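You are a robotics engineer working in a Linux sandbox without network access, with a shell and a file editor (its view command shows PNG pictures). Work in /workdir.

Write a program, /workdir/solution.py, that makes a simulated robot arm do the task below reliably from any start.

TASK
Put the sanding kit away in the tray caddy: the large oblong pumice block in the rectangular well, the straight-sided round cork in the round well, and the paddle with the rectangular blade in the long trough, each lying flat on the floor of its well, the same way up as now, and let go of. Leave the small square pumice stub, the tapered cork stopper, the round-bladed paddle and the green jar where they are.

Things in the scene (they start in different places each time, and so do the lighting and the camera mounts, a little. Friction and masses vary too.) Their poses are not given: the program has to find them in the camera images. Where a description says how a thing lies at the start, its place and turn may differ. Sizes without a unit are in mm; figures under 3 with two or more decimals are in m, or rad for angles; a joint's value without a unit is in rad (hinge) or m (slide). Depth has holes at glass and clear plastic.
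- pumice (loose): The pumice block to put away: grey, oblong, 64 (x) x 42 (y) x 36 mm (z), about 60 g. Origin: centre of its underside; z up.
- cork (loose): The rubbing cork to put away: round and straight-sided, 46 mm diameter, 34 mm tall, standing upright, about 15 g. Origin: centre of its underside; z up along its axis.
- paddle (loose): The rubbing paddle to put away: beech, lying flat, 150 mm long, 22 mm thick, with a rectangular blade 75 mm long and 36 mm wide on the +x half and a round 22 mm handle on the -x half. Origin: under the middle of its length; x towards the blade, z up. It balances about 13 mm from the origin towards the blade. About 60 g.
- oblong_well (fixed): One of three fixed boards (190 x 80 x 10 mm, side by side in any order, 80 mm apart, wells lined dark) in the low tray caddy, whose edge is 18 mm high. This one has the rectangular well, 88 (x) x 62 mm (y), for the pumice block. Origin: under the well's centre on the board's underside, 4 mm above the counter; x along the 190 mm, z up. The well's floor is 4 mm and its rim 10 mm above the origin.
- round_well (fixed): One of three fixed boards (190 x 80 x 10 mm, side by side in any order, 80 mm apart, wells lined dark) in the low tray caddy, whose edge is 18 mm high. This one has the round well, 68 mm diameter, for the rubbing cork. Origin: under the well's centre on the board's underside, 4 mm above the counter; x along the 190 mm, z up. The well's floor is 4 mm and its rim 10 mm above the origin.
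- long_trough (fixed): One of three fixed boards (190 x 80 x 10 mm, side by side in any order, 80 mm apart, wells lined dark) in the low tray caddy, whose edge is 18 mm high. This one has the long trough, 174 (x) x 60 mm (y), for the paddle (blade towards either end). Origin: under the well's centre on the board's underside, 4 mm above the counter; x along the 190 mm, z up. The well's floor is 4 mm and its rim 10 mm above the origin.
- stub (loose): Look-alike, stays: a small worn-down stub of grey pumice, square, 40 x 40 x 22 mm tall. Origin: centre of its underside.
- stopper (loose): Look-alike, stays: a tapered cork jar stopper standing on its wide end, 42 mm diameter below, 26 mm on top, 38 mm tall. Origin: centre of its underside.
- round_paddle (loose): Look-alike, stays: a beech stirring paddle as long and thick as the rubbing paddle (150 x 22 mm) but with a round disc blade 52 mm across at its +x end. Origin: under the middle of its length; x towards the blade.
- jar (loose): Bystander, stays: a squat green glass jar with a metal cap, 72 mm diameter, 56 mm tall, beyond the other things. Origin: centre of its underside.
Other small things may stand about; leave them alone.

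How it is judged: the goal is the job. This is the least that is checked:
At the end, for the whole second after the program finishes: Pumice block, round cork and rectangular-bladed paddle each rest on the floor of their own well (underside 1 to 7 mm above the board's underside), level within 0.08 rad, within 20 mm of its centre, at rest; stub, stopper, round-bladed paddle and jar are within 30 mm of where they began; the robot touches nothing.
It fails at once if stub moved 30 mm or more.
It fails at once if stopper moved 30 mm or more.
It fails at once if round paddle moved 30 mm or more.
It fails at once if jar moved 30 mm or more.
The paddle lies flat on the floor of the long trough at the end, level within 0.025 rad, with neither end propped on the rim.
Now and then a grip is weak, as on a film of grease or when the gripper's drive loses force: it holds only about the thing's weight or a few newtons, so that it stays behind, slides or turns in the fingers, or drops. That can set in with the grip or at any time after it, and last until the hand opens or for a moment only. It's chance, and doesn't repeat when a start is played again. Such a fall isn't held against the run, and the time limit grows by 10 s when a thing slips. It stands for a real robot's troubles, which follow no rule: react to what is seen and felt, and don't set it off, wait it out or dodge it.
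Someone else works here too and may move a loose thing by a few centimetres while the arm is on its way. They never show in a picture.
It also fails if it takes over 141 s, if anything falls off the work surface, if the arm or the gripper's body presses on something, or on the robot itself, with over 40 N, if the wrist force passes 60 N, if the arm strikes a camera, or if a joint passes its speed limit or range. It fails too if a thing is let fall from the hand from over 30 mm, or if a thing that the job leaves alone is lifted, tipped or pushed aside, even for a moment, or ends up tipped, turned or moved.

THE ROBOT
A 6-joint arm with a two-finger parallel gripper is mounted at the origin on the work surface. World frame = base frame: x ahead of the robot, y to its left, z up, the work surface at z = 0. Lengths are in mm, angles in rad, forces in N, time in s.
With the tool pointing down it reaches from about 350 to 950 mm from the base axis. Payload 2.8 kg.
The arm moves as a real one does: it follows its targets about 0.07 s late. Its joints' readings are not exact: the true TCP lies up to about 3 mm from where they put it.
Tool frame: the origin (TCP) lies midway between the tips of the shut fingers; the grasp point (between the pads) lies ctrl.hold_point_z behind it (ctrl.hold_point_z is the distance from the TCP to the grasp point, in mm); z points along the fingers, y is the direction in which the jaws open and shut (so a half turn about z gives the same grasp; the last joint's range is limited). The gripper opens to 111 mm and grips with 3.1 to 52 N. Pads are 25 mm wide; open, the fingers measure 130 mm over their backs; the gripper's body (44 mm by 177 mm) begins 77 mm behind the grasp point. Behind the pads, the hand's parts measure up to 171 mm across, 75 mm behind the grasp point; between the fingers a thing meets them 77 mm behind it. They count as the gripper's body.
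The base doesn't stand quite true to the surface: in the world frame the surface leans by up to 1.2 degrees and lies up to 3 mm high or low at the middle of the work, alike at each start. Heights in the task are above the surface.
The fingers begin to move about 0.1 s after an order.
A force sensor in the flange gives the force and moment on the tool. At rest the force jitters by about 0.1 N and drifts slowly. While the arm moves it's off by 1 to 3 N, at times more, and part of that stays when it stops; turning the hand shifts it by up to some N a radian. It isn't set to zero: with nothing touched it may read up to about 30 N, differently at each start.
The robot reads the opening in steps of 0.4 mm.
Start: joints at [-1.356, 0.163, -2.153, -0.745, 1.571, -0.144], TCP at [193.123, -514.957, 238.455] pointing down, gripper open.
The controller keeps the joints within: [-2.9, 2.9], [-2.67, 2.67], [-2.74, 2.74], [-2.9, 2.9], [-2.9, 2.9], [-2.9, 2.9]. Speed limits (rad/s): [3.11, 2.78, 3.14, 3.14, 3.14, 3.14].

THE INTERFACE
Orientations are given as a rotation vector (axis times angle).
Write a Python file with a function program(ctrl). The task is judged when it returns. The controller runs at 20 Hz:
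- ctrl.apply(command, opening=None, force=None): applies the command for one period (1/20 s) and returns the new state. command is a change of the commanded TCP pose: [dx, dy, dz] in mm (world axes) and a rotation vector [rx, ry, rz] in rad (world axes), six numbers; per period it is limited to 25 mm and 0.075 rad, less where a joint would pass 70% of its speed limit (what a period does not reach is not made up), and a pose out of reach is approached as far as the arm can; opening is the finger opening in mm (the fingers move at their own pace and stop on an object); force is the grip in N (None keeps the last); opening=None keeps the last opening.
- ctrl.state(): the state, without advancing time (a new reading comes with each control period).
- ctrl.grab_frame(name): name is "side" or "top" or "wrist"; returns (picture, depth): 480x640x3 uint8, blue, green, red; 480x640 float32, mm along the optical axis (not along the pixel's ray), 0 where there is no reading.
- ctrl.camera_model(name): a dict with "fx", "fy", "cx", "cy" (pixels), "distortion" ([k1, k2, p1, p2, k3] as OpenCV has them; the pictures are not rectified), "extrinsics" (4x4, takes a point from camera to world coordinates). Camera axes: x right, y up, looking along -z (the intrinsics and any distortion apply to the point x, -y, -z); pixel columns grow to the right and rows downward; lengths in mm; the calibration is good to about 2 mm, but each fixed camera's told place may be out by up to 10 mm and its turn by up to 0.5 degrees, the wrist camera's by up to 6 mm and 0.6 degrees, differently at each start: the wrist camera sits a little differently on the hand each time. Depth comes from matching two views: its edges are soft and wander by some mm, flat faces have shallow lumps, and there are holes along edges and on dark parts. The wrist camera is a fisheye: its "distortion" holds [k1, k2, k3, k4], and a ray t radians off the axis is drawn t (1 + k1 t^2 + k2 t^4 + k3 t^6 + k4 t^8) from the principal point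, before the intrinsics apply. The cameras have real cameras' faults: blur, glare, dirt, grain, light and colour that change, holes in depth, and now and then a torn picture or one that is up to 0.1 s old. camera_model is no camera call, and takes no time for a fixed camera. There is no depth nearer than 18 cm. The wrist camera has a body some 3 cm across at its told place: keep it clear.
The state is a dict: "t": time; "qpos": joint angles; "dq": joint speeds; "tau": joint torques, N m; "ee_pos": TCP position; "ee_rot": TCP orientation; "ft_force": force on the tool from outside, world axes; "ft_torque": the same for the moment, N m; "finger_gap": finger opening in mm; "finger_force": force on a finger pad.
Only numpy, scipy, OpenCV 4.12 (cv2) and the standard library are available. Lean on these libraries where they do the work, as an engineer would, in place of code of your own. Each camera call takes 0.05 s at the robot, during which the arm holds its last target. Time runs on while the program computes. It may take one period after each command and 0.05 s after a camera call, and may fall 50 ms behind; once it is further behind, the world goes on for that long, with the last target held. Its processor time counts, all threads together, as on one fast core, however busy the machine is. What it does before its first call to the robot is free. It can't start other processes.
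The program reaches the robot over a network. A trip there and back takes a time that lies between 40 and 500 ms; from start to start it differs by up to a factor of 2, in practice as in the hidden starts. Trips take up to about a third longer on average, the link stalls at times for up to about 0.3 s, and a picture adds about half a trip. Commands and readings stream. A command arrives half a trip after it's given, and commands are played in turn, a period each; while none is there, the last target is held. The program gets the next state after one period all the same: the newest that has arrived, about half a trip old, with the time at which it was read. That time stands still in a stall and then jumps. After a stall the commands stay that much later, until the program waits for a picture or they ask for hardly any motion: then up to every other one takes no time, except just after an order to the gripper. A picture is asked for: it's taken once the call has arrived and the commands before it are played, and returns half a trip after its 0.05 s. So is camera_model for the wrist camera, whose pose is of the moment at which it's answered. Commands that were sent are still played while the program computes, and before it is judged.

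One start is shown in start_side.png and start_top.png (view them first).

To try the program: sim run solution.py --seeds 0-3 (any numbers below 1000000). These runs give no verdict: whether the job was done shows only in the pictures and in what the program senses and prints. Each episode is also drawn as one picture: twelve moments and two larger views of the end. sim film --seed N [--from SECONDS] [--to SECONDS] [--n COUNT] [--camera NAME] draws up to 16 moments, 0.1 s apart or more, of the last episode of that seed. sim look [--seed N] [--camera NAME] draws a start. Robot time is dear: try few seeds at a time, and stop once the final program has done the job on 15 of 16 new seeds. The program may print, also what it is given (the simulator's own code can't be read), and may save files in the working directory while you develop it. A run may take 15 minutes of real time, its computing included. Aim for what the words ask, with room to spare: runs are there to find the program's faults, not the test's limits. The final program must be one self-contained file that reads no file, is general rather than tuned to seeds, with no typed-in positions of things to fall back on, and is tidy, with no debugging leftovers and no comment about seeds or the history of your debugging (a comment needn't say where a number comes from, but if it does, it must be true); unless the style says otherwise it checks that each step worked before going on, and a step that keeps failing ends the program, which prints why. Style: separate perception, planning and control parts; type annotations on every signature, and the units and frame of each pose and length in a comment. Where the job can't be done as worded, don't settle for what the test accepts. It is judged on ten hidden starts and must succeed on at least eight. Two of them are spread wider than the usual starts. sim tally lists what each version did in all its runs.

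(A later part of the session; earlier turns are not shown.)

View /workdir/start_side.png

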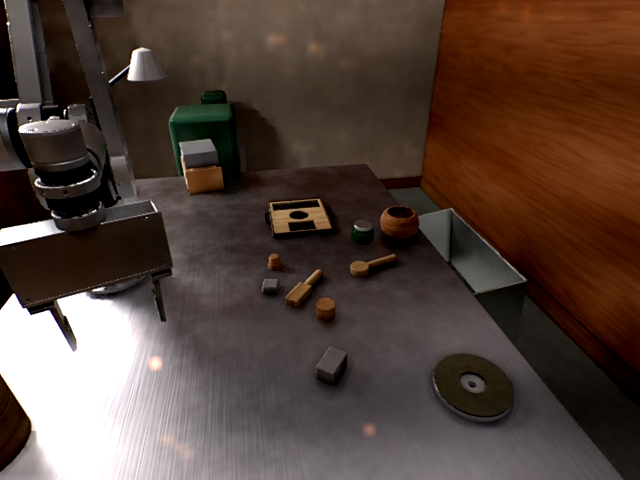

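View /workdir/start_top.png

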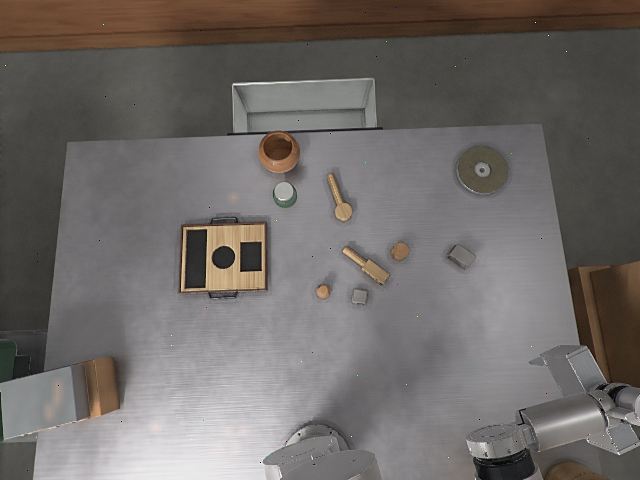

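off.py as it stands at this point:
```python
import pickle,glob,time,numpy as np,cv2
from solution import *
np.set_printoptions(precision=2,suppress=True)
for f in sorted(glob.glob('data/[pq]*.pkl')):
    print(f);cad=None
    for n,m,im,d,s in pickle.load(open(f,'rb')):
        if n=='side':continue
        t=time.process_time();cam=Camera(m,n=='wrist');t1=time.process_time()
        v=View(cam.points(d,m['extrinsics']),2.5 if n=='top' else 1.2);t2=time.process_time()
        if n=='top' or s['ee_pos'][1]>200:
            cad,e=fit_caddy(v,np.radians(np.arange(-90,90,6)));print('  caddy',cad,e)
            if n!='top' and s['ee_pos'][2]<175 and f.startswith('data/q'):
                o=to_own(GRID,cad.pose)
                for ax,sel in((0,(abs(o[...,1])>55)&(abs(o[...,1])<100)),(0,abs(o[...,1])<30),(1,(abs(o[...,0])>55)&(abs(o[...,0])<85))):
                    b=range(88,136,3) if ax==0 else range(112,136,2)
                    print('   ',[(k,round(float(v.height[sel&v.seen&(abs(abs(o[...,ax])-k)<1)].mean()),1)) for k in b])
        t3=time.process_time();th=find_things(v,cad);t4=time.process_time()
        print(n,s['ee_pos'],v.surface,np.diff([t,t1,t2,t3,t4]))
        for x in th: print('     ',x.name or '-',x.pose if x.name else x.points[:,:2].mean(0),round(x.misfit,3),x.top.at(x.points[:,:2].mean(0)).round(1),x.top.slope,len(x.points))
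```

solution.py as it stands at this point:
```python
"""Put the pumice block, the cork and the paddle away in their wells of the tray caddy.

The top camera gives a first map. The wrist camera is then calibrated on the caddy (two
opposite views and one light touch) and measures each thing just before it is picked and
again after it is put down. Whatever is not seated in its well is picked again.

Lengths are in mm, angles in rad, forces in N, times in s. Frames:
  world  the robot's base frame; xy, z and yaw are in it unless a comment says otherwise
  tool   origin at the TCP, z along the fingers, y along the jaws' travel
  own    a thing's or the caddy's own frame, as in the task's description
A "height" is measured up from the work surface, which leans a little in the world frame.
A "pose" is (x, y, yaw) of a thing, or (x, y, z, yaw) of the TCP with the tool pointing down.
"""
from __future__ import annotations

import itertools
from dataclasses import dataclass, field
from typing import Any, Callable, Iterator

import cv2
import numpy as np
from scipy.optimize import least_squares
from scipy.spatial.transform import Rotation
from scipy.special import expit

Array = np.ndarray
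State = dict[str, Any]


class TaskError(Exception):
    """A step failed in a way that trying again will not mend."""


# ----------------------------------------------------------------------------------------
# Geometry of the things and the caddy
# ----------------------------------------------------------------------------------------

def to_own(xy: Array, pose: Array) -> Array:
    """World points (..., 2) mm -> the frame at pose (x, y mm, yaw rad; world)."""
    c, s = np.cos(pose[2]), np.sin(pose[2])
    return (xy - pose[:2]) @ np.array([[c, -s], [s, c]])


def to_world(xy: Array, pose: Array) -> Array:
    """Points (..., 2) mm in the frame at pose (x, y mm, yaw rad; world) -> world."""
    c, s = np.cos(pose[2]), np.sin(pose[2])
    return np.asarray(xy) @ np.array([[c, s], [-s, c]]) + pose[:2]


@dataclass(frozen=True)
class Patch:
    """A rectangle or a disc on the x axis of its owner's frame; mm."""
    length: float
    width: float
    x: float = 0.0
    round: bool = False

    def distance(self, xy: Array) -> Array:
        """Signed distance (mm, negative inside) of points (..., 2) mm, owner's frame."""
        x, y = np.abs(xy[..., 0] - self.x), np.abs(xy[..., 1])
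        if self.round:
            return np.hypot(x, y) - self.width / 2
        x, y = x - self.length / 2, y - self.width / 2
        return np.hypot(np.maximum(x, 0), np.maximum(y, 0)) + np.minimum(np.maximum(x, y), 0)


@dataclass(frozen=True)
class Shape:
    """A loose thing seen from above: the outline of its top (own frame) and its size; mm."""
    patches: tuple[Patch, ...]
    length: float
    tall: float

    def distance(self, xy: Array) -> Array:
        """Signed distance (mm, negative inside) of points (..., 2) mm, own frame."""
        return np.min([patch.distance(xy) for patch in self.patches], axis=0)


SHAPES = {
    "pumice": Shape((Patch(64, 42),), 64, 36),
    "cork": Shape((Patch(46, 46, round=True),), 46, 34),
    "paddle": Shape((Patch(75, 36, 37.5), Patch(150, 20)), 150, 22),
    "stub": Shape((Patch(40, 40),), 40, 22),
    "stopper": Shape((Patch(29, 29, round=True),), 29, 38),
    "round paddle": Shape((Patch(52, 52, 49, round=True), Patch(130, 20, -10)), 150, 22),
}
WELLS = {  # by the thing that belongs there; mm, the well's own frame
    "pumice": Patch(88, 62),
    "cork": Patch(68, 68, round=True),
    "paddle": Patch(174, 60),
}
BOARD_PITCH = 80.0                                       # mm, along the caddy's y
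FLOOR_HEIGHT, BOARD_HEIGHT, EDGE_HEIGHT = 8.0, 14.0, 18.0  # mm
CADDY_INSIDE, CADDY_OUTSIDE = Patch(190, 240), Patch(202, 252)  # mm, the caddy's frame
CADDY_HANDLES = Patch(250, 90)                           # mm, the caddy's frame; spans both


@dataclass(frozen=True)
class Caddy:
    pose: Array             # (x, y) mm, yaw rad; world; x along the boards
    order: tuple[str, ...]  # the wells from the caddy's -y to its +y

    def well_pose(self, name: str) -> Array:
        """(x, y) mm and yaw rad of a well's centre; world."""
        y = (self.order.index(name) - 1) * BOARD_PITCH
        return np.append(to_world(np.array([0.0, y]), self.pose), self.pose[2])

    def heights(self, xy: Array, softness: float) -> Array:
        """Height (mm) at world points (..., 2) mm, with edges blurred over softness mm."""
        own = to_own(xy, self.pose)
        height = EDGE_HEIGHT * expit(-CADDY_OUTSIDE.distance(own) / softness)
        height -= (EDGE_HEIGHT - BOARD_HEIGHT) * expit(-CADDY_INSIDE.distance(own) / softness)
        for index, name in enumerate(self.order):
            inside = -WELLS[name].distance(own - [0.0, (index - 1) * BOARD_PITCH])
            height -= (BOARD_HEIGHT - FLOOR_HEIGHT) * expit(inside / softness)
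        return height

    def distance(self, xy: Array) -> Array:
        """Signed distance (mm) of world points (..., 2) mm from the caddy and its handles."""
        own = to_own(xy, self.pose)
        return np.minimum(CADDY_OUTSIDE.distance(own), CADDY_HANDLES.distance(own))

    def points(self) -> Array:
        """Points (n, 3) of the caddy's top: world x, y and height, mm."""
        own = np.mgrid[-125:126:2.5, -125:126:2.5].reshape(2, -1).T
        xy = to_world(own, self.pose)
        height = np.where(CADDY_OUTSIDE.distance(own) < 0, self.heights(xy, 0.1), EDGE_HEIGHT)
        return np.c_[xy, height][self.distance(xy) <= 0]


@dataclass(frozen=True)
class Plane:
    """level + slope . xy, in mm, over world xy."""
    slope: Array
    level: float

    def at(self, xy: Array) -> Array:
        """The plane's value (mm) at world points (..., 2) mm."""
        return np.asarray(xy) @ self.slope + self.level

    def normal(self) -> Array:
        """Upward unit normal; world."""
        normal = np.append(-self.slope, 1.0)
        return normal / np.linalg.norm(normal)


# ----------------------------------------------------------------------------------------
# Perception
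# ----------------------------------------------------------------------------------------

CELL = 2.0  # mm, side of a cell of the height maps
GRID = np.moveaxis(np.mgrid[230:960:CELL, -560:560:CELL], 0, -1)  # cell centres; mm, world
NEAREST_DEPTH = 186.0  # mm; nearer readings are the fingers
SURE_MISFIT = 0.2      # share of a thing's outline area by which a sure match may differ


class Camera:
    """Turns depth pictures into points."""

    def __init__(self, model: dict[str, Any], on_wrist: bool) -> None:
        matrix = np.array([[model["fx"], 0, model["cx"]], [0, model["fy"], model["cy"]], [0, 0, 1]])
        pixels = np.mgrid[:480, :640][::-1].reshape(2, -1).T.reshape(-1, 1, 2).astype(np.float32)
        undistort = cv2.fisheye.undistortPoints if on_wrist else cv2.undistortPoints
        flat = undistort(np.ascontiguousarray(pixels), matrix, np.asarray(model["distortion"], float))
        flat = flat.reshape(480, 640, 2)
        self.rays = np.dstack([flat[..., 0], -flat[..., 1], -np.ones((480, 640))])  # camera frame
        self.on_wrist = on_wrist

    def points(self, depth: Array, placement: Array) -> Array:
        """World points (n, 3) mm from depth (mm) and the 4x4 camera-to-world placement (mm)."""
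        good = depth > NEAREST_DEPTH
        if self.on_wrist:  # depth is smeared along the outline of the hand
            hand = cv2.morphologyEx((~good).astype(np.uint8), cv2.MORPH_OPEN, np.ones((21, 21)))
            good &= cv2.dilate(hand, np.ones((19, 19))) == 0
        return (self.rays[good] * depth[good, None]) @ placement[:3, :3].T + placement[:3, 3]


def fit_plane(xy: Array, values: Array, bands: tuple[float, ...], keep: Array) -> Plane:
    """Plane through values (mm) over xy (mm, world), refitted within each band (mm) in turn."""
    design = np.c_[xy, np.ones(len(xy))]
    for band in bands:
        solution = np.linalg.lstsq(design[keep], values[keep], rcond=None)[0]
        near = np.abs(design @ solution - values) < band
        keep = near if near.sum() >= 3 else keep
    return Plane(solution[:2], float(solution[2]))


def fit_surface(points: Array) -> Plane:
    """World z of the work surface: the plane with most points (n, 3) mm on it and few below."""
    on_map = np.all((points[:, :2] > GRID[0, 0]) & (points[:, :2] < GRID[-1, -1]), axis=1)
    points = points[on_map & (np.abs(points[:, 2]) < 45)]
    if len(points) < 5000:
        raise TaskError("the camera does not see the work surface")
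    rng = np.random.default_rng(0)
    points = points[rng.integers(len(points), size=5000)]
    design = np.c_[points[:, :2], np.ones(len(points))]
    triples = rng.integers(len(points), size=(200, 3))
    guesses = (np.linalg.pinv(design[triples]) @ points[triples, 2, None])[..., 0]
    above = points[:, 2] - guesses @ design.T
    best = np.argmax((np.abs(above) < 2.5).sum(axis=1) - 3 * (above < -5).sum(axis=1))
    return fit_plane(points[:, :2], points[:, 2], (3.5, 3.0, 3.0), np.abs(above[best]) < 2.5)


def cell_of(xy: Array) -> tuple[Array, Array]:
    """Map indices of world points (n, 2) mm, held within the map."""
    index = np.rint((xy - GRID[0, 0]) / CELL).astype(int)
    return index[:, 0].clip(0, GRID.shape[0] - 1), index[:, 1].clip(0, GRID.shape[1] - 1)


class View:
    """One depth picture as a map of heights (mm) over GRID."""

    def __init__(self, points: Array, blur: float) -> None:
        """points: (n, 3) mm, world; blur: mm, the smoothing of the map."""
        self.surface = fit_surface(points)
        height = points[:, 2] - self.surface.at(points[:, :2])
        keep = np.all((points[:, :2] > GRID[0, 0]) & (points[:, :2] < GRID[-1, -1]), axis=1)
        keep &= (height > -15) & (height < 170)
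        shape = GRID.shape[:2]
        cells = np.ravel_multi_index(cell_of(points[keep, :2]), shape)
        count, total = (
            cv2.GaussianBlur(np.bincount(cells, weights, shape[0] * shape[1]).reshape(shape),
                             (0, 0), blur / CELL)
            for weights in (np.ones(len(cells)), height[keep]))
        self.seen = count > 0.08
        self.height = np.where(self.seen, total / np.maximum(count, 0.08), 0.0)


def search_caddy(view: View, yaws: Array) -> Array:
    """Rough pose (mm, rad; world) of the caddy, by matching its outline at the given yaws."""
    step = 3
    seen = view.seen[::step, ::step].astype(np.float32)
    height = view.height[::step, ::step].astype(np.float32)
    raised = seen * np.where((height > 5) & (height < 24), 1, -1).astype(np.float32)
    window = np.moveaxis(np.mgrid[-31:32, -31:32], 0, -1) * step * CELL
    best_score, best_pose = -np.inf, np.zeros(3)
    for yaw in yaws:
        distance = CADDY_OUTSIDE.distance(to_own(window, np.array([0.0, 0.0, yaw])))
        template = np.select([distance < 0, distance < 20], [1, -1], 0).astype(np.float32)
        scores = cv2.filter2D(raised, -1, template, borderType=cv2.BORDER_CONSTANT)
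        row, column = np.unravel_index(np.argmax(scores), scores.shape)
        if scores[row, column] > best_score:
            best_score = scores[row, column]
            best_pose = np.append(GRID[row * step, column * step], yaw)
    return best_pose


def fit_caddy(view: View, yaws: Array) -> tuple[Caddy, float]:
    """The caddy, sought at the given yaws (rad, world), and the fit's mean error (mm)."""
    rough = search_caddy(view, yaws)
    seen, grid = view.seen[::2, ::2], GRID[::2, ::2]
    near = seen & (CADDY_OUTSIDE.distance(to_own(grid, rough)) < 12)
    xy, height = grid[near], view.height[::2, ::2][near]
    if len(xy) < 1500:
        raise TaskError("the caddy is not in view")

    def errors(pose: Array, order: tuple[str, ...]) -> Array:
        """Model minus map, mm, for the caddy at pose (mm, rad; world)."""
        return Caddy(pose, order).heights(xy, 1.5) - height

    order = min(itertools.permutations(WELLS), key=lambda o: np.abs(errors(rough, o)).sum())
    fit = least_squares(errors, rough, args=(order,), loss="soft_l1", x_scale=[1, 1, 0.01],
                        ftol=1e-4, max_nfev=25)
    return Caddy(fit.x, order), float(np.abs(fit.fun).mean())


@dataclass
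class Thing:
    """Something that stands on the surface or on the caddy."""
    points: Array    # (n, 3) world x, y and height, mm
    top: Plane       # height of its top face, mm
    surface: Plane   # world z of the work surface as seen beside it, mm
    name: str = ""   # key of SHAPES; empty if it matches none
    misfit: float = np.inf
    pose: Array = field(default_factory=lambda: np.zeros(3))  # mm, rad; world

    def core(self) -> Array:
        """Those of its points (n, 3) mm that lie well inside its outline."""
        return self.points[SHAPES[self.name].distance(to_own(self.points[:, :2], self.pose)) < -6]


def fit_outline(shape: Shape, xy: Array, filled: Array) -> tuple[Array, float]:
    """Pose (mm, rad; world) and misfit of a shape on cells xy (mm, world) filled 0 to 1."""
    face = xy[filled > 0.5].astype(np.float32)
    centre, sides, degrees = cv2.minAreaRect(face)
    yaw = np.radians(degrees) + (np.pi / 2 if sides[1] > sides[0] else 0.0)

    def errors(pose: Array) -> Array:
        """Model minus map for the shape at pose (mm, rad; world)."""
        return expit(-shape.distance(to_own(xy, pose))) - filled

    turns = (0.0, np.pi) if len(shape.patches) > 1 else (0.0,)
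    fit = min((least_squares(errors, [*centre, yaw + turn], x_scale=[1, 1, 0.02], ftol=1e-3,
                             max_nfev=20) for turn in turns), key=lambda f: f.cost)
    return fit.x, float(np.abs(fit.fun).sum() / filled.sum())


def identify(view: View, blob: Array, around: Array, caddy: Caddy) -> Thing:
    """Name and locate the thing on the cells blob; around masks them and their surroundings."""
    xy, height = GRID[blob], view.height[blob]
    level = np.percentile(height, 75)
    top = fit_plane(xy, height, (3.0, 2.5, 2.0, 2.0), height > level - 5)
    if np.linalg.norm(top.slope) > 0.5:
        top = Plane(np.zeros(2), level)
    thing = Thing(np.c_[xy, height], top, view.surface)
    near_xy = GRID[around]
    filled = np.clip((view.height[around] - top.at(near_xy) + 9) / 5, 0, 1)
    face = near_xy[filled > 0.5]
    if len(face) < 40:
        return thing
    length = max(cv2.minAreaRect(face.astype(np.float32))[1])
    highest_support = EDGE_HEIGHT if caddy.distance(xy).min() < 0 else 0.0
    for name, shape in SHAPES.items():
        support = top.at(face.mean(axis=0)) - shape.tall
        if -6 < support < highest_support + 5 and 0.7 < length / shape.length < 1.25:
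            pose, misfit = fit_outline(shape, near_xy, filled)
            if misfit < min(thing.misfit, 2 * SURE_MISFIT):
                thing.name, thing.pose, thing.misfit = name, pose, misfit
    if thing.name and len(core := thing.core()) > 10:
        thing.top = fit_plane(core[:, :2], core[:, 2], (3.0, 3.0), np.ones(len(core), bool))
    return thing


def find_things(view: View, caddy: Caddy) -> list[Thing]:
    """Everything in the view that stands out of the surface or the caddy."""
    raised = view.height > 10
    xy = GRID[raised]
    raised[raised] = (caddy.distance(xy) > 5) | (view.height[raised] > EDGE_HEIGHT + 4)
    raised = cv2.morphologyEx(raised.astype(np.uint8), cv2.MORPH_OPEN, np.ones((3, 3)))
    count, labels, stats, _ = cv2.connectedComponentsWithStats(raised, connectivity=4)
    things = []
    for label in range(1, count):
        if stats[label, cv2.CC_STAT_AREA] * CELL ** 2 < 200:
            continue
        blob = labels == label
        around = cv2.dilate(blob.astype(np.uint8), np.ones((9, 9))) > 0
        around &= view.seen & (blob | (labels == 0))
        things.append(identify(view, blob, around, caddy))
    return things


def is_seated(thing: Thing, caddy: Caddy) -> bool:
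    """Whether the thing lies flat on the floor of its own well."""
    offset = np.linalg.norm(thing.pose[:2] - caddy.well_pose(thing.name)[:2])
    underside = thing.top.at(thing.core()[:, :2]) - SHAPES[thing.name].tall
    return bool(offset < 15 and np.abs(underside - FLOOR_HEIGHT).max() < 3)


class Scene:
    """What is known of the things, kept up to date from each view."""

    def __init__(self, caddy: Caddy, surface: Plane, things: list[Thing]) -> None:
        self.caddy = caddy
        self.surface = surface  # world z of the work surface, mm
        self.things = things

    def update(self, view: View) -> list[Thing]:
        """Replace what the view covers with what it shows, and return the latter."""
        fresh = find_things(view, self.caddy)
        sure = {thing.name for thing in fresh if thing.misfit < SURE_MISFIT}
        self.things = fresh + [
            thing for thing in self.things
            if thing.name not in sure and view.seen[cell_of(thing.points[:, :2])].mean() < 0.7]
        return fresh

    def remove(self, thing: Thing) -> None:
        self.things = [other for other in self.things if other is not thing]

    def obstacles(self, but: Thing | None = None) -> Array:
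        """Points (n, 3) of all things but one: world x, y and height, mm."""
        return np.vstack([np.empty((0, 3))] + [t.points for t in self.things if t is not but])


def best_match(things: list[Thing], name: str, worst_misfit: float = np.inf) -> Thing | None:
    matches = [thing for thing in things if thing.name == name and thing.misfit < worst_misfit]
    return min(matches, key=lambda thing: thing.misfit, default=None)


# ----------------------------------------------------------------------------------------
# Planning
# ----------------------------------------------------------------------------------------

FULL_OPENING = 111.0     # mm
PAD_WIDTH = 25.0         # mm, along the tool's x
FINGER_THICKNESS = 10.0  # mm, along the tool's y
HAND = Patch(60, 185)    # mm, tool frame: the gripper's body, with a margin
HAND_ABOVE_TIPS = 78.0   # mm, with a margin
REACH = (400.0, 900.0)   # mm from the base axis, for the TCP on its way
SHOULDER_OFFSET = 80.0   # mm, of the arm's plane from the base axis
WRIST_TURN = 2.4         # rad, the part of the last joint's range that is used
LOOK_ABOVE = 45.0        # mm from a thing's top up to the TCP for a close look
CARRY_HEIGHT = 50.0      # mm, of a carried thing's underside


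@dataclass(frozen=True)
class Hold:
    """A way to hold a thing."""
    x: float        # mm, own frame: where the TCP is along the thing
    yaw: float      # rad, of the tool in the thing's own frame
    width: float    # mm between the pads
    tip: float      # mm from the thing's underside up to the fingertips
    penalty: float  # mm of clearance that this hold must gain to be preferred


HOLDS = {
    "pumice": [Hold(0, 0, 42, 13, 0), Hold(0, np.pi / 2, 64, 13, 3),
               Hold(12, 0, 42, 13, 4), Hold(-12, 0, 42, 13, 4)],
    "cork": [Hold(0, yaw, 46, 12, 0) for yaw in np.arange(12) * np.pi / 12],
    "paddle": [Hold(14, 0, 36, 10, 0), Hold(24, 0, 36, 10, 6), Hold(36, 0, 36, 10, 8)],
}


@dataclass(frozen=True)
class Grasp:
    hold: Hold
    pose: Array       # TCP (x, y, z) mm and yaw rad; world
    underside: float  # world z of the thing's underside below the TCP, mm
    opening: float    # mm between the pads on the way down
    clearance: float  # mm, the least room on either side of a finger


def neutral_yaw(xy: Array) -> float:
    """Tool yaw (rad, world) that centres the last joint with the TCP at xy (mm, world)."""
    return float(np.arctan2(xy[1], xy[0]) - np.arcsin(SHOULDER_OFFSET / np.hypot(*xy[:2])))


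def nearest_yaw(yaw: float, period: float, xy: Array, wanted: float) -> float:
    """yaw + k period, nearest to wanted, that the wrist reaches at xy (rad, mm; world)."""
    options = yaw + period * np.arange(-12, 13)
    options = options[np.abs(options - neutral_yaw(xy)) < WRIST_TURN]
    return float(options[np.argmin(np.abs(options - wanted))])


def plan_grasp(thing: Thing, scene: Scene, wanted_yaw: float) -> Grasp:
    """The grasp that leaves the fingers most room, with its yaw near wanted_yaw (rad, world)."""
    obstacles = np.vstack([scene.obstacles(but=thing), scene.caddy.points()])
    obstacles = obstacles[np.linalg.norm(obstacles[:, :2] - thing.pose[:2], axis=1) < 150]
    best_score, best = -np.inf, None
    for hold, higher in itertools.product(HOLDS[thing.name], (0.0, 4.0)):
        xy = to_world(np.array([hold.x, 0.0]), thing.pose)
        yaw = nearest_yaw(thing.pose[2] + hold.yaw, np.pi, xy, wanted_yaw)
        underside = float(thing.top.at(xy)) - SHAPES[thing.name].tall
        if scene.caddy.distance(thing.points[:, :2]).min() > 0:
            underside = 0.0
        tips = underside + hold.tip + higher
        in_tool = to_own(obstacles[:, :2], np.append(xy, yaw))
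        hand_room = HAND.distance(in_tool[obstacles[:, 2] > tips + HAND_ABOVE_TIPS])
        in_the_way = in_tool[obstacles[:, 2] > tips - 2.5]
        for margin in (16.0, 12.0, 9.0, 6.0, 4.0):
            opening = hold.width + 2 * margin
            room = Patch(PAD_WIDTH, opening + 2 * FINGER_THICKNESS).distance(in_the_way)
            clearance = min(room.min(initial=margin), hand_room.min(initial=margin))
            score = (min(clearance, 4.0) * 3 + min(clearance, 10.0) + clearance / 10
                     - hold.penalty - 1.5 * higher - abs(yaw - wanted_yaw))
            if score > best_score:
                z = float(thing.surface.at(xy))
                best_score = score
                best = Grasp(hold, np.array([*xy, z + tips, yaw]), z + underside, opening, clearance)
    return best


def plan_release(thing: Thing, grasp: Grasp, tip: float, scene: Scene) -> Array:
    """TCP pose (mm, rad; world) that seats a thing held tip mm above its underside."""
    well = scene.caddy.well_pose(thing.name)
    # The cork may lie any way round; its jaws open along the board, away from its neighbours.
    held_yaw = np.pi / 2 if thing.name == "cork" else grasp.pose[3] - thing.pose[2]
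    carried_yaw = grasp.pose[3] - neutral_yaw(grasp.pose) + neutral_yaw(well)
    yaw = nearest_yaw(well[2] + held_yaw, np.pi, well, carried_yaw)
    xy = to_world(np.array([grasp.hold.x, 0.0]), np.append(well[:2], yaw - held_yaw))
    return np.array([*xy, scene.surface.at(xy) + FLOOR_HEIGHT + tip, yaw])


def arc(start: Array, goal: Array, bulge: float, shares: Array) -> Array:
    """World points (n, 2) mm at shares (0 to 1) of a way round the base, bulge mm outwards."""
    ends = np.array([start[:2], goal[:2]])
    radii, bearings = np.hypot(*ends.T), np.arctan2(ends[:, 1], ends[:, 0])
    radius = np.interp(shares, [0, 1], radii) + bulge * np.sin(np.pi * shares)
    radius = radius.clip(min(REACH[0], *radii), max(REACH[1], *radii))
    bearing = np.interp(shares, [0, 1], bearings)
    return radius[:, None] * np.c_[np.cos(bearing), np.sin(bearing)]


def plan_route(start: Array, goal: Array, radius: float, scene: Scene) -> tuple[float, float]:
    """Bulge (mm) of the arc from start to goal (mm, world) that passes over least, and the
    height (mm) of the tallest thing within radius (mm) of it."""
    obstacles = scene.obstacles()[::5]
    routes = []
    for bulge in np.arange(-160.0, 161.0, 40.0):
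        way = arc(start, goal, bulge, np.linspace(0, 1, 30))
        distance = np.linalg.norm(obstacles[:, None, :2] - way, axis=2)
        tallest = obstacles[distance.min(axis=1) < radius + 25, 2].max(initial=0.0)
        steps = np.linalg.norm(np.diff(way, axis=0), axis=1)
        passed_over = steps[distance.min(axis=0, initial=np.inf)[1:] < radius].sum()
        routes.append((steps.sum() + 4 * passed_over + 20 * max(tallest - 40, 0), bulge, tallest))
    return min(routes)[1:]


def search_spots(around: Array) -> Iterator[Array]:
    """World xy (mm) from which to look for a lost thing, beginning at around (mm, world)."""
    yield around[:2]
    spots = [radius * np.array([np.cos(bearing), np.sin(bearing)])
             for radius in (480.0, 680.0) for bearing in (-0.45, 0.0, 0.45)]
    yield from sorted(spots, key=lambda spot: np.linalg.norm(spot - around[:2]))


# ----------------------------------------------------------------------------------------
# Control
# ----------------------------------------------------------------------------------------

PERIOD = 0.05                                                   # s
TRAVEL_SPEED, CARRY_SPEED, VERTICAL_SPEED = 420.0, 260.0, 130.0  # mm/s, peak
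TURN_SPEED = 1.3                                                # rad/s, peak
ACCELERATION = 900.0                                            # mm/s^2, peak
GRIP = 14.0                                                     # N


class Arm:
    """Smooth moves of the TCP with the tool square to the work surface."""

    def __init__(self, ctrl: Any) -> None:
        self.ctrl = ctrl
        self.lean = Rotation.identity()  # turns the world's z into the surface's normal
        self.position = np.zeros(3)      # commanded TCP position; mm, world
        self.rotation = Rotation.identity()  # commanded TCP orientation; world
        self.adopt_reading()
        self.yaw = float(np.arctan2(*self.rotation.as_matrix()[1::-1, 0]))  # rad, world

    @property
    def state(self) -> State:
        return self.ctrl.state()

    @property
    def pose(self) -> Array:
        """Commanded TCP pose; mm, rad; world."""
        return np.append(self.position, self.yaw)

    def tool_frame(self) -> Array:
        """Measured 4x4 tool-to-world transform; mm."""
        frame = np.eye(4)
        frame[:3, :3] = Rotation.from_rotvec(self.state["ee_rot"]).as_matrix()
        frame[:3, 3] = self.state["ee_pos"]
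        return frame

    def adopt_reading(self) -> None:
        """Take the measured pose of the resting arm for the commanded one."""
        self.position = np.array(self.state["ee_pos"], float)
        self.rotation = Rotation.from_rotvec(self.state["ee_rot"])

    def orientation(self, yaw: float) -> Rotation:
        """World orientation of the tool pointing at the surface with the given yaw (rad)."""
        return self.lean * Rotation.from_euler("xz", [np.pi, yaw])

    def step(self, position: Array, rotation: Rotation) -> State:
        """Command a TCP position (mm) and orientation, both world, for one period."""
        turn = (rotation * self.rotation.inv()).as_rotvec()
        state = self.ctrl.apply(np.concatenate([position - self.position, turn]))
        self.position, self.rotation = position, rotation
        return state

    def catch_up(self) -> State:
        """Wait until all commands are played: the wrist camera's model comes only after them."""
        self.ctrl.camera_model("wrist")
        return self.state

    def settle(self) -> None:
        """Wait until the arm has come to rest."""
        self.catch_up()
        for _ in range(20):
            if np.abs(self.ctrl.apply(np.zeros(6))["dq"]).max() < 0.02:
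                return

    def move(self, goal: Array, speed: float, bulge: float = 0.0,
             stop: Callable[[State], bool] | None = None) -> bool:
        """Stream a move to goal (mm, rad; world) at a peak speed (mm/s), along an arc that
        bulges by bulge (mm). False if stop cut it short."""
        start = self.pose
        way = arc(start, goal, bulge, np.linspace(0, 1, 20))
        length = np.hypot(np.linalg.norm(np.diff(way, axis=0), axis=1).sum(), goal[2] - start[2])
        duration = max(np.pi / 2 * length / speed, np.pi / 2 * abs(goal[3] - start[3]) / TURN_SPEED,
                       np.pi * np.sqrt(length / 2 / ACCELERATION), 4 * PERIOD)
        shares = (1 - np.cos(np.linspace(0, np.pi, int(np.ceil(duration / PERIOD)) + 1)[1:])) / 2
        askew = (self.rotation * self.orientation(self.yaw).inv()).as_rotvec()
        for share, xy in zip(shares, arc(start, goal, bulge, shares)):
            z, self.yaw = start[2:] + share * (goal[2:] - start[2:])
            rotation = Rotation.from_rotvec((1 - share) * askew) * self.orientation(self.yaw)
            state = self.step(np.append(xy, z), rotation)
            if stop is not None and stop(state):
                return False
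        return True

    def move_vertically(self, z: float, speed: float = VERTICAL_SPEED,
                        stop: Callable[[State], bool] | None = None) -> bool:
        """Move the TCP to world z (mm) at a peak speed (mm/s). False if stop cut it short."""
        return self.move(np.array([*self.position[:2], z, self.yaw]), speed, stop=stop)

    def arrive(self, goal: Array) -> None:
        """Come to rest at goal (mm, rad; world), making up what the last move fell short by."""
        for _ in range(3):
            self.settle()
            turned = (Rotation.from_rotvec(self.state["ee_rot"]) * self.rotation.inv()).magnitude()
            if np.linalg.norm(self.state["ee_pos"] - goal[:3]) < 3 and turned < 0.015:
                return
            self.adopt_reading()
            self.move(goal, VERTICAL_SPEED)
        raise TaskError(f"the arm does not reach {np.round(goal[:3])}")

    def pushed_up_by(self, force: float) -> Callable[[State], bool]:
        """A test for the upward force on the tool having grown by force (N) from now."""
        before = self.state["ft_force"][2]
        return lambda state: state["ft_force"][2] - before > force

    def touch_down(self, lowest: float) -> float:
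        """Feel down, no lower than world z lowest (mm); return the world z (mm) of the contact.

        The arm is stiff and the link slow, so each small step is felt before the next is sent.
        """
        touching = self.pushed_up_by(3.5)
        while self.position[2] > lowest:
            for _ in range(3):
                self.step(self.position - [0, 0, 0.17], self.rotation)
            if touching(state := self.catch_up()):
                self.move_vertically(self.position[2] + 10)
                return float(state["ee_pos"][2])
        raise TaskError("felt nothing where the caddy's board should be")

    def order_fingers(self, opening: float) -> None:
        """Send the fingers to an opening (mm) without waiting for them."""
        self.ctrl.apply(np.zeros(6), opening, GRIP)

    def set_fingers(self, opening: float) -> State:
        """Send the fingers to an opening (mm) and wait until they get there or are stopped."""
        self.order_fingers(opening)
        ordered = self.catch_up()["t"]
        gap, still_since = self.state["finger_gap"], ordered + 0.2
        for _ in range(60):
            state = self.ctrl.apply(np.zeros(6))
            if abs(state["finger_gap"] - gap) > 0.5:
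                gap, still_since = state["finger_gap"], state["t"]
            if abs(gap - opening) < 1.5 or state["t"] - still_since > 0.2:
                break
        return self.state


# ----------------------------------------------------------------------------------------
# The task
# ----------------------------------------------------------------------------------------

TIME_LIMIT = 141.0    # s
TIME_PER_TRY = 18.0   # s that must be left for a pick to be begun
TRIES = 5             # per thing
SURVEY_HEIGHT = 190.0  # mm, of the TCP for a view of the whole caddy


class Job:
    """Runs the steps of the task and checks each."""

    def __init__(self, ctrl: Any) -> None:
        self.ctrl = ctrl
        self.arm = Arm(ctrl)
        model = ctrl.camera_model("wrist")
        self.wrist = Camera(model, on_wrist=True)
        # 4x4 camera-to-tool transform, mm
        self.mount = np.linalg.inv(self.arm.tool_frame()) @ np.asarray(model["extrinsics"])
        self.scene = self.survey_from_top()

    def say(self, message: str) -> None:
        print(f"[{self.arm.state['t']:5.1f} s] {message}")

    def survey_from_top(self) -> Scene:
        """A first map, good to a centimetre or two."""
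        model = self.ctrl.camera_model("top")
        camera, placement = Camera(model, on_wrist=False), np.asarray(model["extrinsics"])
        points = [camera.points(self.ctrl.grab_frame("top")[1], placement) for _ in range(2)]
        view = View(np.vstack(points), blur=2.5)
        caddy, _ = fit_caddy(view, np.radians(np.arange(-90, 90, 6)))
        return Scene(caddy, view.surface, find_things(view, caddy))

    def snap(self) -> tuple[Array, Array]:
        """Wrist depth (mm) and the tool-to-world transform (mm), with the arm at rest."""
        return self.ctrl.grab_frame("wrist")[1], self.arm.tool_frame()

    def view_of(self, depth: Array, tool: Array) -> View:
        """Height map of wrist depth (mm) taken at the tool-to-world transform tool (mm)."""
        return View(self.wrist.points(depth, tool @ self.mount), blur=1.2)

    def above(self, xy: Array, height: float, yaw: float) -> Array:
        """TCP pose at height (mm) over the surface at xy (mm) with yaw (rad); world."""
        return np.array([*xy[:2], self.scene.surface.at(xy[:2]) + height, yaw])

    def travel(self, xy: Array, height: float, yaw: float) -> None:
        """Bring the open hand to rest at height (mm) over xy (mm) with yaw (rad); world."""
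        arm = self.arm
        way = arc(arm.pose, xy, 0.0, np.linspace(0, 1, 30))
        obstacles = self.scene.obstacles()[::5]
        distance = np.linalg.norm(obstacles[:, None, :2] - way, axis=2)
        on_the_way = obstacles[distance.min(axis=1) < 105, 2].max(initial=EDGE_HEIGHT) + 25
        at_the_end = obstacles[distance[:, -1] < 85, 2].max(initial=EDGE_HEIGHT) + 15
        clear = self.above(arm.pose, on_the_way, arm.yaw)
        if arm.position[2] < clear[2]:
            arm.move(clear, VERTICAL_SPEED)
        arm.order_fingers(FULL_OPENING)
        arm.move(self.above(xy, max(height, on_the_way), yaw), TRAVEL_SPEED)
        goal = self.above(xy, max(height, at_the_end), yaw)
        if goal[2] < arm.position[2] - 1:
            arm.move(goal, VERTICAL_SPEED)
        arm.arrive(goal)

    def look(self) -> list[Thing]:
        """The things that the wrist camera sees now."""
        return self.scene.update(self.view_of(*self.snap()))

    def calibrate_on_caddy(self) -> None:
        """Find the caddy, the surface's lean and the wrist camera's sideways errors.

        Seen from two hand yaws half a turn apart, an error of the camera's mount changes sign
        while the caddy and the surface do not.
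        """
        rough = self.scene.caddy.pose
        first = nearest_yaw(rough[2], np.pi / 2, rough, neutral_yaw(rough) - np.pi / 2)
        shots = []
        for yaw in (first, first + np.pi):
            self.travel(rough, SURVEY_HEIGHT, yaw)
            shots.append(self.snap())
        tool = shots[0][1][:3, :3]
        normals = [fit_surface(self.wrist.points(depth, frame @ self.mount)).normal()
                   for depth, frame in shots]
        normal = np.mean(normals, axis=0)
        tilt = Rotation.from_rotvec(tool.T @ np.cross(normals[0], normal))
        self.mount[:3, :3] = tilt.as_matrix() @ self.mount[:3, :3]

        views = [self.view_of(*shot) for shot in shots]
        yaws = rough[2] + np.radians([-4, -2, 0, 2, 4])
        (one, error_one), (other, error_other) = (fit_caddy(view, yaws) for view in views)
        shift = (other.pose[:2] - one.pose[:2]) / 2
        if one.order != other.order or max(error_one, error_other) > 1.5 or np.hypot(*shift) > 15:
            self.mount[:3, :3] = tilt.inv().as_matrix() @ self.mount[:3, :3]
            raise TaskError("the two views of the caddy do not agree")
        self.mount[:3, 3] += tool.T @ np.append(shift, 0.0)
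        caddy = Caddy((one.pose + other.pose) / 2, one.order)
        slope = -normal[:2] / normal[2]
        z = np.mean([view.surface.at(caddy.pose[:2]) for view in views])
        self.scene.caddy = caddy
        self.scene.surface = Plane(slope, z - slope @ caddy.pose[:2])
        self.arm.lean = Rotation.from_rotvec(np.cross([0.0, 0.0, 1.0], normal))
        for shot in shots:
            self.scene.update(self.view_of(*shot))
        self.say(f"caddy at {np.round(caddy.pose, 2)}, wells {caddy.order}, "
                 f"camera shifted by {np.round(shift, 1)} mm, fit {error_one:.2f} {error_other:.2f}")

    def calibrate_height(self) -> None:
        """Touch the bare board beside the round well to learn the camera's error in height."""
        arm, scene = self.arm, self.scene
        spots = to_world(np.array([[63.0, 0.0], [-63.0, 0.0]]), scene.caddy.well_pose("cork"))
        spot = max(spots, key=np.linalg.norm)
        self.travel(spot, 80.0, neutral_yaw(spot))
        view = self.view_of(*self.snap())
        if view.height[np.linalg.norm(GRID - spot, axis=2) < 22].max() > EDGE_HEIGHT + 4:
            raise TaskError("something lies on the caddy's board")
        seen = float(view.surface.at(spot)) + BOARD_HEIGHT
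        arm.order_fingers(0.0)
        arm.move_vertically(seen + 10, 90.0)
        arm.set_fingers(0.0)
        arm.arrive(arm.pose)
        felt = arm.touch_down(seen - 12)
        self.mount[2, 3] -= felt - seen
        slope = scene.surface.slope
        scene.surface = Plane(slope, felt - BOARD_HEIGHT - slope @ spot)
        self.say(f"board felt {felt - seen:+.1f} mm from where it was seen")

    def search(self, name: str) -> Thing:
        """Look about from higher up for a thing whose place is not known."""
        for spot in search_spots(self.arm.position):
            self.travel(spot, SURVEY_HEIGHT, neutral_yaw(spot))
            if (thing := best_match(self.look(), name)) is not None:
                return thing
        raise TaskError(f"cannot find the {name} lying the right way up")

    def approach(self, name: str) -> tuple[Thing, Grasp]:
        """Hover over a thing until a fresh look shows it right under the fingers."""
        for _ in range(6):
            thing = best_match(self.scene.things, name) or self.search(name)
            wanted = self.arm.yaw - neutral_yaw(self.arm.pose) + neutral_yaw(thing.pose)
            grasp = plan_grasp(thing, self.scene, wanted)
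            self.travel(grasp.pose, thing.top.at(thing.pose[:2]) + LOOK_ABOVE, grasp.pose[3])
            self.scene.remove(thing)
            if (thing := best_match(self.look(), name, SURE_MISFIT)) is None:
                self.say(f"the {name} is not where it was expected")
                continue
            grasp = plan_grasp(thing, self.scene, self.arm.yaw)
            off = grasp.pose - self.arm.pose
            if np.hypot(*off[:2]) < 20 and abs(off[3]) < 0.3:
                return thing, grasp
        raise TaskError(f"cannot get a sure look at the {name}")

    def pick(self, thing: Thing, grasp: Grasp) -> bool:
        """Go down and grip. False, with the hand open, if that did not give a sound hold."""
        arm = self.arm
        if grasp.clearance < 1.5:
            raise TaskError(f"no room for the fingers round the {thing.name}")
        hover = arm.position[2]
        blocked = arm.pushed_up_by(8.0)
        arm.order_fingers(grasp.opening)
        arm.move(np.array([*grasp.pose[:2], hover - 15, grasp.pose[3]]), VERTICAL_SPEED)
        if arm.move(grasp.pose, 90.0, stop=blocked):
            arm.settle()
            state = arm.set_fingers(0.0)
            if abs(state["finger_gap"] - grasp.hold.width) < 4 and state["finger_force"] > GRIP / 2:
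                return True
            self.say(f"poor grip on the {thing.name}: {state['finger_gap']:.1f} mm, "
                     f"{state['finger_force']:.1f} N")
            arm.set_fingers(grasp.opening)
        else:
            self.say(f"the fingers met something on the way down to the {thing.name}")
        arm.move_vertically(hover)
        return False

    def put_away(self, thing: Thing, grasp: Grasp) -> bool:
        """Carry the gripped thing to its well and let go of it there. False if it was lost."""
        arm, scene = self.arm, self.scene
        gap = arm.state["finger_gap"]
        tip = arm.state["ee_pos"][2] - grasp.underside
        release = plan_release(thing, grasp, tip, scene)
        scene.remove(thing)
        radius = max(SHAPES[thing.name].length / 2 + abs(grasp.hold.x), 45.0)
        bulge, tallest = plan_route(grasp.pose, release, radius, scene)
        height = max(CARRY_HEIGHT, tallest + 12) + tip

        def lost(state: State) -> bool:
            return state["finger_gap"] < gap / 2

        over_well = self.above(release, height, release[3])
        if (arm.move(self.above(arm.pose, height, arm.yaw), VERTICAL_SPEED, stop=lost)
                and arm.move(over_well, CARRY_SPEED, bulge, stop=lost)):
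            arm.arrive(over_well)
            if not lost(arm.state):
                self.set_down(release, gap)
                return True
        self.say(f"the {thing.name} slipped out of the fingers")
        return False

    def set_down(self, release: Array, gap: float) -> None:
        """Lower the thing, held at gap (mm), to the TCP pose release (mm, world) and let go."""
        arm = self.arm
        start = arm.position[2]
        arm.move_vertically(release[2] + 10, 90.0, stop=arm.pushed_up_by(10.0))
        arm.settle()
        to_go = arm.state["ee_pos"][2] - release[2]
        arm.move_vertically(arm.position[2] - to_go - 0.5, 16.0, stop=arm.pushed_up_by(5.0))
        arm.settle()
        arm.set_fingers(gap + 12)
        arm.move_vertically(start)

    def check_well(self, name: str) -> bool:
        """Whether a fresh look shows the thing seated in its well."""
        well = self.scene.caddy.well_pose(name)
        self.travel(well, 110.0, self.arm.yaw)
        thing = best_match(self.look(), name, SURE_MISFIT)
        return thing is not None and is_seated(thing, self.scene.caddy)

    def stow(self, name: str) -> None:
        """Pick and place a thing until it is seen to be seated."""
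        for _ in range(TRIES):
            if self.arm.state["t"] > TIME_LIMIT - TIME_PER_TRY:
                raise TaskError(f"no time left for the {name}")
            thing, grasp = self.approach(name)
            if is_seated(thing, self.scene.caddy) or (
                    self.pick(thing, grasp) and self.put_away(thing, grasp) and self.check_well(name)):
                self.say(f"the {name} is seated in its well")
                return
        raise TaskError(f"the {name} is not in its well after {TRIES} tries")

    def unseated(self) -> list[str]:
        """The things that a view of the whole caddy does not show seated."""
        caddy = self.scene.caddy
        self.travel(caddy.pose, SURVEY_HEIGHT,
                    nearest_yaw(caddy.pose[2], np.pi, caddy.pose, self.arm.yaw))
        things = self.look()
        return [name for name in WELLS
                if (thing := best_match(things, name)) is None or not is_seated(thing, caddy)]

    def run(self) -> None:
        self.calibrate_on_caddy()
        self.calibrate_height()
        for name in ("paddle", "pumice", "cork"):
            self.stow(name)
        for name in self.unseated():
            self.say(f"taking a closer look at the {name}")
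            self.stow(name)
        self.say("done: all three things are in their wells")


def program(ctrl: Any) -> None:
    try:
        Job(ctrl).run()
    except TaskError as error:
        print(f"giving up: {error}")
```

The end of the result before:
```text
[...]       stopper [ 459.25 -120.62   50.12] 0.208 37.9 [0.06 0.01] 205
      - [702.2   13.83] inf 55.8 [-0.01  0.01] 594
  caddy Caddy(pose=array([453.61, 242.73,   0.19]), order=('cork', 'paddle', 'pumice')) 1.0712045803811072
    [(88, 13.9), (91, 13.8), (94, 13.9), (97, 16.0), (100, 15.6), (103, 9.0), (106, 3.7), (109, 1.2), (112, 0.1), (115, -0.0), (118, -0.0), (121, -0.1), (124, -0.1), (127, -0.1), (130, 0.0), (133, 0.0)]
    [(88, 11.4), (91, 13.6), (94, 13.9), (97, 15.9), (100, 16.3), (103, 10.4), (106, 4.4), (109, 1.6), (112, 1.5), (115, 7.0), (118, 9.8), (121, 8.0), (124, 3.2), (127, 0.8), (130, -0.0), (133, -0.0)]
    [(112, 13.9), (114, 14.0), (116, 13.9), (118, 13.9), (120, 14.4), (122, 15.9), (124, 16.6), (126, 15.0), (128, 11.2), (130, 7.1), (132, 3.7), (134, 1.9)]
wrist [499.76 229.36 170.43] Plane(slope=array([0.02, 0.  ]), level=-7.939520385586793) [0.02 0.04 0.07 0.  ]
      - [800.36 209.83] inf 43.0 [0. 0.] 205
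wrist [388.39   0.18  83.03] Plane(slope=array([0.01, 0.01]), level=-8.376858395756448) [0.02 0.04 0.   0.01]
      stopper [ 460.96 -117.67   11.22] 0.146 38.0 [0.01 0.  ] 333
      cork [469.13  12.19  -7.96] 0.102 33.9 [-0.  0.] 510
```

```bash
cd /workdir; python3 - <<'E'
s=open('solution.py').read()
def rep(a,b):
    global s
    assert s.count(a)==1,a
    s=s.replace(a,b)
rep("Patch(202, 252)","Patch(204, 254)")
rep("""SURE_MISFIT = 0.2      # share of a thing's outline area by which a sure match may differ
""","""SURE_MISFIT, LIKELY_MISFIT = 0.08, 0.25  # share of its area by which a match may differ
""")
rep("""    return fit.x, float(np.abs(fit.fun).sum() / filled.sum())""",
"""    distance = shape.distance(to_own(xy, fit.x))
    wrong = np.where(filled > 0.5, distance, -distance) > 1.5
    return fit.x, float(wrong.sum() / len(face))""")
rep("2 * SURE_MISFIT","LIKELY_MISFIT")
rep("""    level = np.percentile(height, 75)
    top = fit_plane(xy, height, (3.0, 2.5, 2.0, 2.0), height > level - 5)
    if np.linalg.norm(top.slope) > 0.5:
        top = Plane(np.zeros(2), level)
""","""    top = Plane(np.zeros(2), float(np.percentile(height, 80)))
    on_caddy = caddy.distance(xy).min() < 0
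    if on_caddy:  # it may be propped on a rim
        top = fit_plane(xy, height, (3.0, 2.5, 2.0, 2.0), height > top.level - 6)
""")
rep("""    highest_support = EDGE_HEIGHT if caddy.distance(xy).min() < 0 else 0.0
""","""    highest_support = EDGE_HEIGHT if on_caddy else 0.0
""")
rep("""    def run(self) -> None:
        self.calibrate_on_caddy()
        self.calibrate_height()
""","""    def retry(self, step: Callable[[], None]) -> None:
        \"\"\"Run a step, and once more if its check fails.\"\"\"
        try:
            step()
        except TaskError as error:
            self.say(f"{error}; trying again")
            step()

    def run(self) -> None:
        overview = self.snap_overview()
        self.retry(self.calibrate_on_caddy)
        self.retry(self.calibrate_height)
        self.scene.update(self.view_of(*overview))
""")
rep("""    def calibrate_on_caddy(self)""","""    def snap_overview(self) -> tuple[Array, Array]:
        \"\"\"A wrist shot (see snap) of the place where most of the loose things lie.\"\"\"
        places = [thing.pose[:2] for thing in self.scene.things if thing.name]
        places = np.array(places or [self.scene.caddy.pose[:2]])
        middle = (places.min(axis=0) + places.max(axis=0)) / 2
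        middle *= np.clip(np.hypot(*middle), *REACH) / np.hypot(*middle)
        self.travel(middle, OVERVIEW_HEIGHT, nearest_yaw(0.0, np.pi, middle, 0.0))
        return self.snap()

    def calibrate_on_caddy(self)""")
rep("""whole caddy

""","""whole caddy
OVERVIEW_HEIGHT = 300.0  # mm, of the TCP for a view of all loose things

""")
open('solution.py','w').write(s)
E
OMP_NUM_THREADS=1 python3 off.py | grep -v '\[(' | cut -c1-70 | grep -v '  - '
cat > tail.py <<'E'

import pickle,time as _t
_prog=program
class Rec:
    def __init__(s,c): s.c=c; s.log=[]; s.frames=[]; s.models={}
    def state(s): return s.c.state()
    def apply(s,cmd,opening=None,force=None):
        st=s.c.apply(cmd,opening,force); s.log.append((cmd,opening,st)); return st
    def camera_model(s,n):
        m=s.c.camera_model(n); s.models.setdefault(n,m); return m
    def grab_frame(s,n):
        r=s.c.grab_frame(n); s.frames.append([n,r[0],r[1],s.c.state(),None]); return r
def program(ctrl):
    np.set_printoptions(precision=2,suppress=True)
    r=Rec(ctrl)
    ol=Job.look
    def look(self):
        th=ol(self); r.frames[-1][4]=(self.mount.copy(),self.scene.caddy.pose,self.scene.caddy.order)
        self.say('  see '+'; '.join(f"{t.name} {t.pose} m{t.misfit:.2f} h{t.top.at(t.pose[:2]):.1f}"+(f" WELL {to_own(t.pose[:2],self.scene.caddy.well_pose(t.name))} sl {t.top.slope*100}" if t.name in WELLS and self.scene.caddy.distance(t.pose[:2])<0 else '') for t in th if t.name))
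        return th
    Job.look=look
    op=Job.pick
    def pick(self,t,g):
        self.say(f'  pick {t.name} {g.pose} off {g.pose-self.arm.pose} open {g.opening} clr {g.clearance:.1f} x {g.hold.x}')
        ok=op(self,t,g); s=self.arm.state
        self.say(f"  grip {s['finger_gap']:.1f} {s['finger_force']:.1f} err {s['ee_pos']-g.pose[:3]}"); return ok
    Job.pick=pick
    try: _prog(r)
    finally:
        f='data/r%d.pkl'%(_t.time()*1000%1e8); print(f)
        pickle.dump((r.log,r.frames,r.models),open(f,'wb'))
E
cat solution.py tail.py > dbg.py; sim run dbg.py --seeds 0-1
```

```text
data/probe18422.pkl
  caddy Caddy(pose=array([463.44, 229.56,  -0.19]), order=('pumice', '
top [ 193.04 -514.53  237.83] Plane(slope=array([0.02, 0.  ]), level=-
      pumice [ 435.31 -137.94    2.96] 0.119 35.4 [-0.03 -0.  ] 843
      cork [ 469.42 -306.9   -77.88] 0.106 34.1 [-0.01 -0.02] 591
      stub [ 466.83 -396.98    1.54] 0.107 20.8 [-0.05  0.05] 413
      stopper [ 490.48 -203.32   34.99] 0.243 35.9 [-0.12 -0.  ] 266
      round paddle [ 626.29 -246.52    3.59] 0.129 20.7 [ 0.03 -0.05] 
wrist [ 193.04 -514.53  237.84] Plane(slope=array([0.03, 0.01]), level
      cork [ 464.31 -298.92   79.74] 0.027 33.5 [ 0.   -0.03] 646
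      stub [ 461.73 -393.62    1.61] 0.044 21.9 [-0.03 -0.02] 458
wrist [ 500.28 -199.98  250.47] Plane(slope=array([0.02, 0.01]), level
      pumice [ 422.52 -137.26    3.08] 0.011 35.8 [ 0.01 -0.  ] 885
      cork [ 459.25 -308.62  -31.34] 0.008 33.9 [-0.  0.] 543
      stub [ 459.83 -400.94    1.62] 0.017 21.9 [ 0.   -0.01] 436
      paddle [515.55   4.96   2.9 ] 0.026 21.5 [-0.01 -0.01] 1195
      stopper [ 482.5  -208.    -51.74] 0.0 38.0 [-0.02  0.01] 287
      round paddle [ 617.53 -247.58    3.59] 0.004 21.7 [-0.01  0.  ] 
wrist [550.03  -0.37 200.47] Plane(slope=array([0.02, 0.01]), level=-5
      cork [ 459.48 -311.26   -9.63] 0.008 33.5 [0.   0.04] 622
      paddle [516.46   2.13   2.91] 0.001 21.6 [-0.01 -0.  ] 1111
      stopper [ 482.8  -209.52   32.88] 0.006 37.7 [ 0.02 -0.  ] 363
      round paddle [ 618.16 -249.8     3.59] 0.027 21.6 [-0.01  0.01] 
  caddy Caddy(pose=array([448.69, 226.89,  -0.19]), order=('pumice', '
wrist [500.14 249.61 200.69] Plane(slope=array([0.02, 0.01]), level=-7
      paddle [518.46   1.76   2.92] 0.028 21.4 [-0.    0.03] 1239
  caddy Caddy(pose=array([449.97, 225.67,  -0.19]), order=('pumice', '
wrist [500.55 249.72 122.1 ] Plane(slope=array([0.02, 0.01]), level=-8
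      paddle [518.9    0.09   2.91] 0.023 21.4 [-0.    0.03] 1310
data/q18587.pkl
  caddy Caddy(pose=array([450.6 , 260.93,   0.17]), order=('cork', 'pa
top [ 193.04 -514.53  237.83] Plane(slope=array([0.01, 0.01]), level=-
      pumice [ 326.49 -335.53    1.07] 0.16 34.5 [-0.03  0.08] 867
      stopper [ 455.02 -106.34   12.4 ] 0.096 36.4 [-0.12 -0.02] 295
      stub [ 477.35 -248.98    2.19] 0.151 21.8 [0.09 0.02] 396
      round paddle [ 597.48 -293.37    3.41] 0.173 20.9 [-0.07  0.11] 
      paddle [ 688.86 -146.65    1.28] 0.076 22.1 [0.01 0.01] 1246
wrist [ 193.05 -514.53  237.84] Plane(slope=array([0.02, 0.01]), level
      stub [ 485.75 -253.35    0.46] 0.011 21.9 [-0.04 -0.03] 479
wrist [ 520.14 -150.11  250.43] Plane(slope=array([0.02, 0.01]), level
      stopper [ 458.57 -116.37  -46.44] 0.0 37.8 [-0.01 -0.01] 302
      cork [464.87  13.15  49.09] 0.022 33.9 [-0.    0.01] 464
      stub [ 478.56 -259.63    0.47] 0.009 22.0 [ 0. -0.] 416
      round paddle [ 599.7  -303.58    3.42] 0.006 21.5 [-0.01  0.01] 
      paddle [ 692.51 -156.49    1.26] 0.014 21.6 [0.   0.01] 1111
  caddy Caddy(pose=array([460.07, 249.4 ,   0.18]), order=('cork', 'pa
wrist [499.83 229.61 169.77] Plane(slope=array([0.02, 0.01]), level=-1
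  caddy Caddy(pose=array([451.57, 248.45,   0.19]), order=('cork', 'pa
wrist [500.82 230.11 171.58] Plane(slope=array([0.01, 0.01]), level=-7
      cork [467.12   5.72  -7.9 ] 0.005 33.8 [-0.    0.01] 616
      stopper [ 459.09 -120.21   88.95] 0.061 37.9 [0.06 0.01] 205
  caddy Caddy(pose=array([453.15, 242.49,   0.19]), order=('cork', 'pa
wrist [499.76 229.36 170.43] Plane(slope=array([0.02, 0.  ]), level=-7
wrist [388.39   0.18  83.03] Plane(slope=array([0.01, 0.01]), level=-8
      stopper [ 460.97 -117.55   -8.08] 0.0 38.0 [ 0.01 -0.  ] 333
      cork [469.14  12.18  -8.63] 0.0 33.9 [-0.  0.] 510
seed 0: ran (68.38 s, 1.28 s of it while the program computed)
  peaks (forces smoothed over 0.04 s; joint_speed as a share of its limit): {'wrist_N': 25.92, 'joint_speed': 0.6}
  printed:
    [ 11.4 s] caddy at [453.04 226.75  -0.19], wells ('pumice', 'cork', 'paddle'), camera shifted by [ 2.4 -3.8] mm, fit 0.69 0.73
    [ 25.1 s] board felt -3.3 mm from where it was seen
    [ 27.5 s]   see cork [ 437.53 -142.84   -7.89] m0.07 h35.7; paddle [521.05   3.4    2.91] m0.00 h21.5
    [ 27.5 s]   pick paddle [507.43   6.67   8.47  -0.24] off [  2.09  -1.34 -56.23   0.01] open 68.0 clr 16.0 x 14
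    [ 30.0 s]   grip 35.7 14.0 err [ 0.12 -0.32  0.47]
    [ 37.2 s]   see paddle [468.32 305.28   2.95] m0.00 h29.5 WELL [0.09 0.01] sl [-0.76 -0.48]
    [ 37.2 s] the paddle is seated in its well
    [ 39.8 s]   see pumice [ 427.07 -137.63    3.08] m0.00 h35.8; cork [ 464.89 -310.52   -9.72] m0.00 h33.8; stopper [ 486.69 -208.11   36.28] m0.00 h37.8; stub [ 575.81 -270.06    1.73] m0.09 h21.4
    [ 39.8 s]   pick pumice [ 427.07 -137.63    8.86   -0.06] off [ 13.64  -0.34 -67.84  -0.03] open 74.0 clr 16.0 x 0
    [ 42.3 s]   grip 41.8 14.0 err [-0.22  0.04 -0.06]
    [ 49.8 s]   see pumice [438.43 147.33   2.95] m0.00 h43.8 WELL [ 0.73 -0.75] sl [-0.12 -0.42]; paddle [467.34 307.58   2.94] m0.02 h29.3 WELL [-1.3   2.07] sl [-1.71 -2.21]
    [ 49.8 s] the pumice is seated in its well
    [ 52.3 s]   see cork [ 463.01 -305.82   23.99] m0.00 h33.8; stub [ 462.82 -401.05    1.6 ] m0.01 h21.9; stopper [ 485.39 -208.84  504.15] m0.07 h33.7; round paddle [ 622.21 -246.03    3.58] m0.01 h21.5
    [ 52.3 s]   pick cork [ 463.01 -305.82    8.22   -1.14] off [ -1.89   4.7  -66.7   -0.06] open 78.0 clr 16.0 x 0
    [ 54.8 s]   grip 45.2 14.0 err [-0.27 -0.02 -0.44]
    [ 64.2 s]   see paddle [467.52 306.04   2.95] m0.00 h29.5 WELL [-0.83  0.6 ] sl [-0.65  0.13]; pumice [439.22 144.96   2.93] m0.01 h43.7 WELL [ 1.96 -2.92] sl [-0.04  1.1 ]; cork [452.52 226.99   2.36] m0.00 h41.8 WELL [-0.56  0.14] sl [ 0.26 -0.33]
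    [ 64.2 s] the cork is seated in its well
    [ 67.0 s]   see paddle [467.78 305.74   2.95] m0.00 h29.5 WELL [-0.52  0.35] sl [-0.59  0.91]; pumice [438.83 145.85   2.96] m0.00 h43.8 WELL [ 1.41 -2.12] sl [0.34 0.54]; cork [452.16 228.7   -7.47] m0.00 h41.9 WELL [-1.24  1.75] sl [ 0.35 -0.5 ]
    [ 67.0 s] done: all three things are in their wells
    data/r19133825.pkl
seed 1: ran (33.28 s, 0.86 s of it while the program computed)
  peaks (forces smoothed over 0.04 s; joint_speed as a share of its limit): {'wrist_N': 23.17, 'joint_speed': 0.65}
  printed:
    [ 11.0 s] caddy at [456.78 245.33   0.18], wells ('cork', 'paddle', 'pumice'), camera shifted by [-3.8 -2.9] mm, fit 0.83 0.82
    [ 14.5 s] the arm does not reach [533. 178.  81.]; trying again
    [ 26.4 s] board felt -1.4 mm from where it was seen
    giving up: the arm does not reach [ 700. -148.   68.]
    data/r19113656.pkl
seed 0 drawn, picture: /workdir/pics/film_4_0.png
seed 1 drawn, picture: /workdir/pics/film_4_1.png
2 run
```

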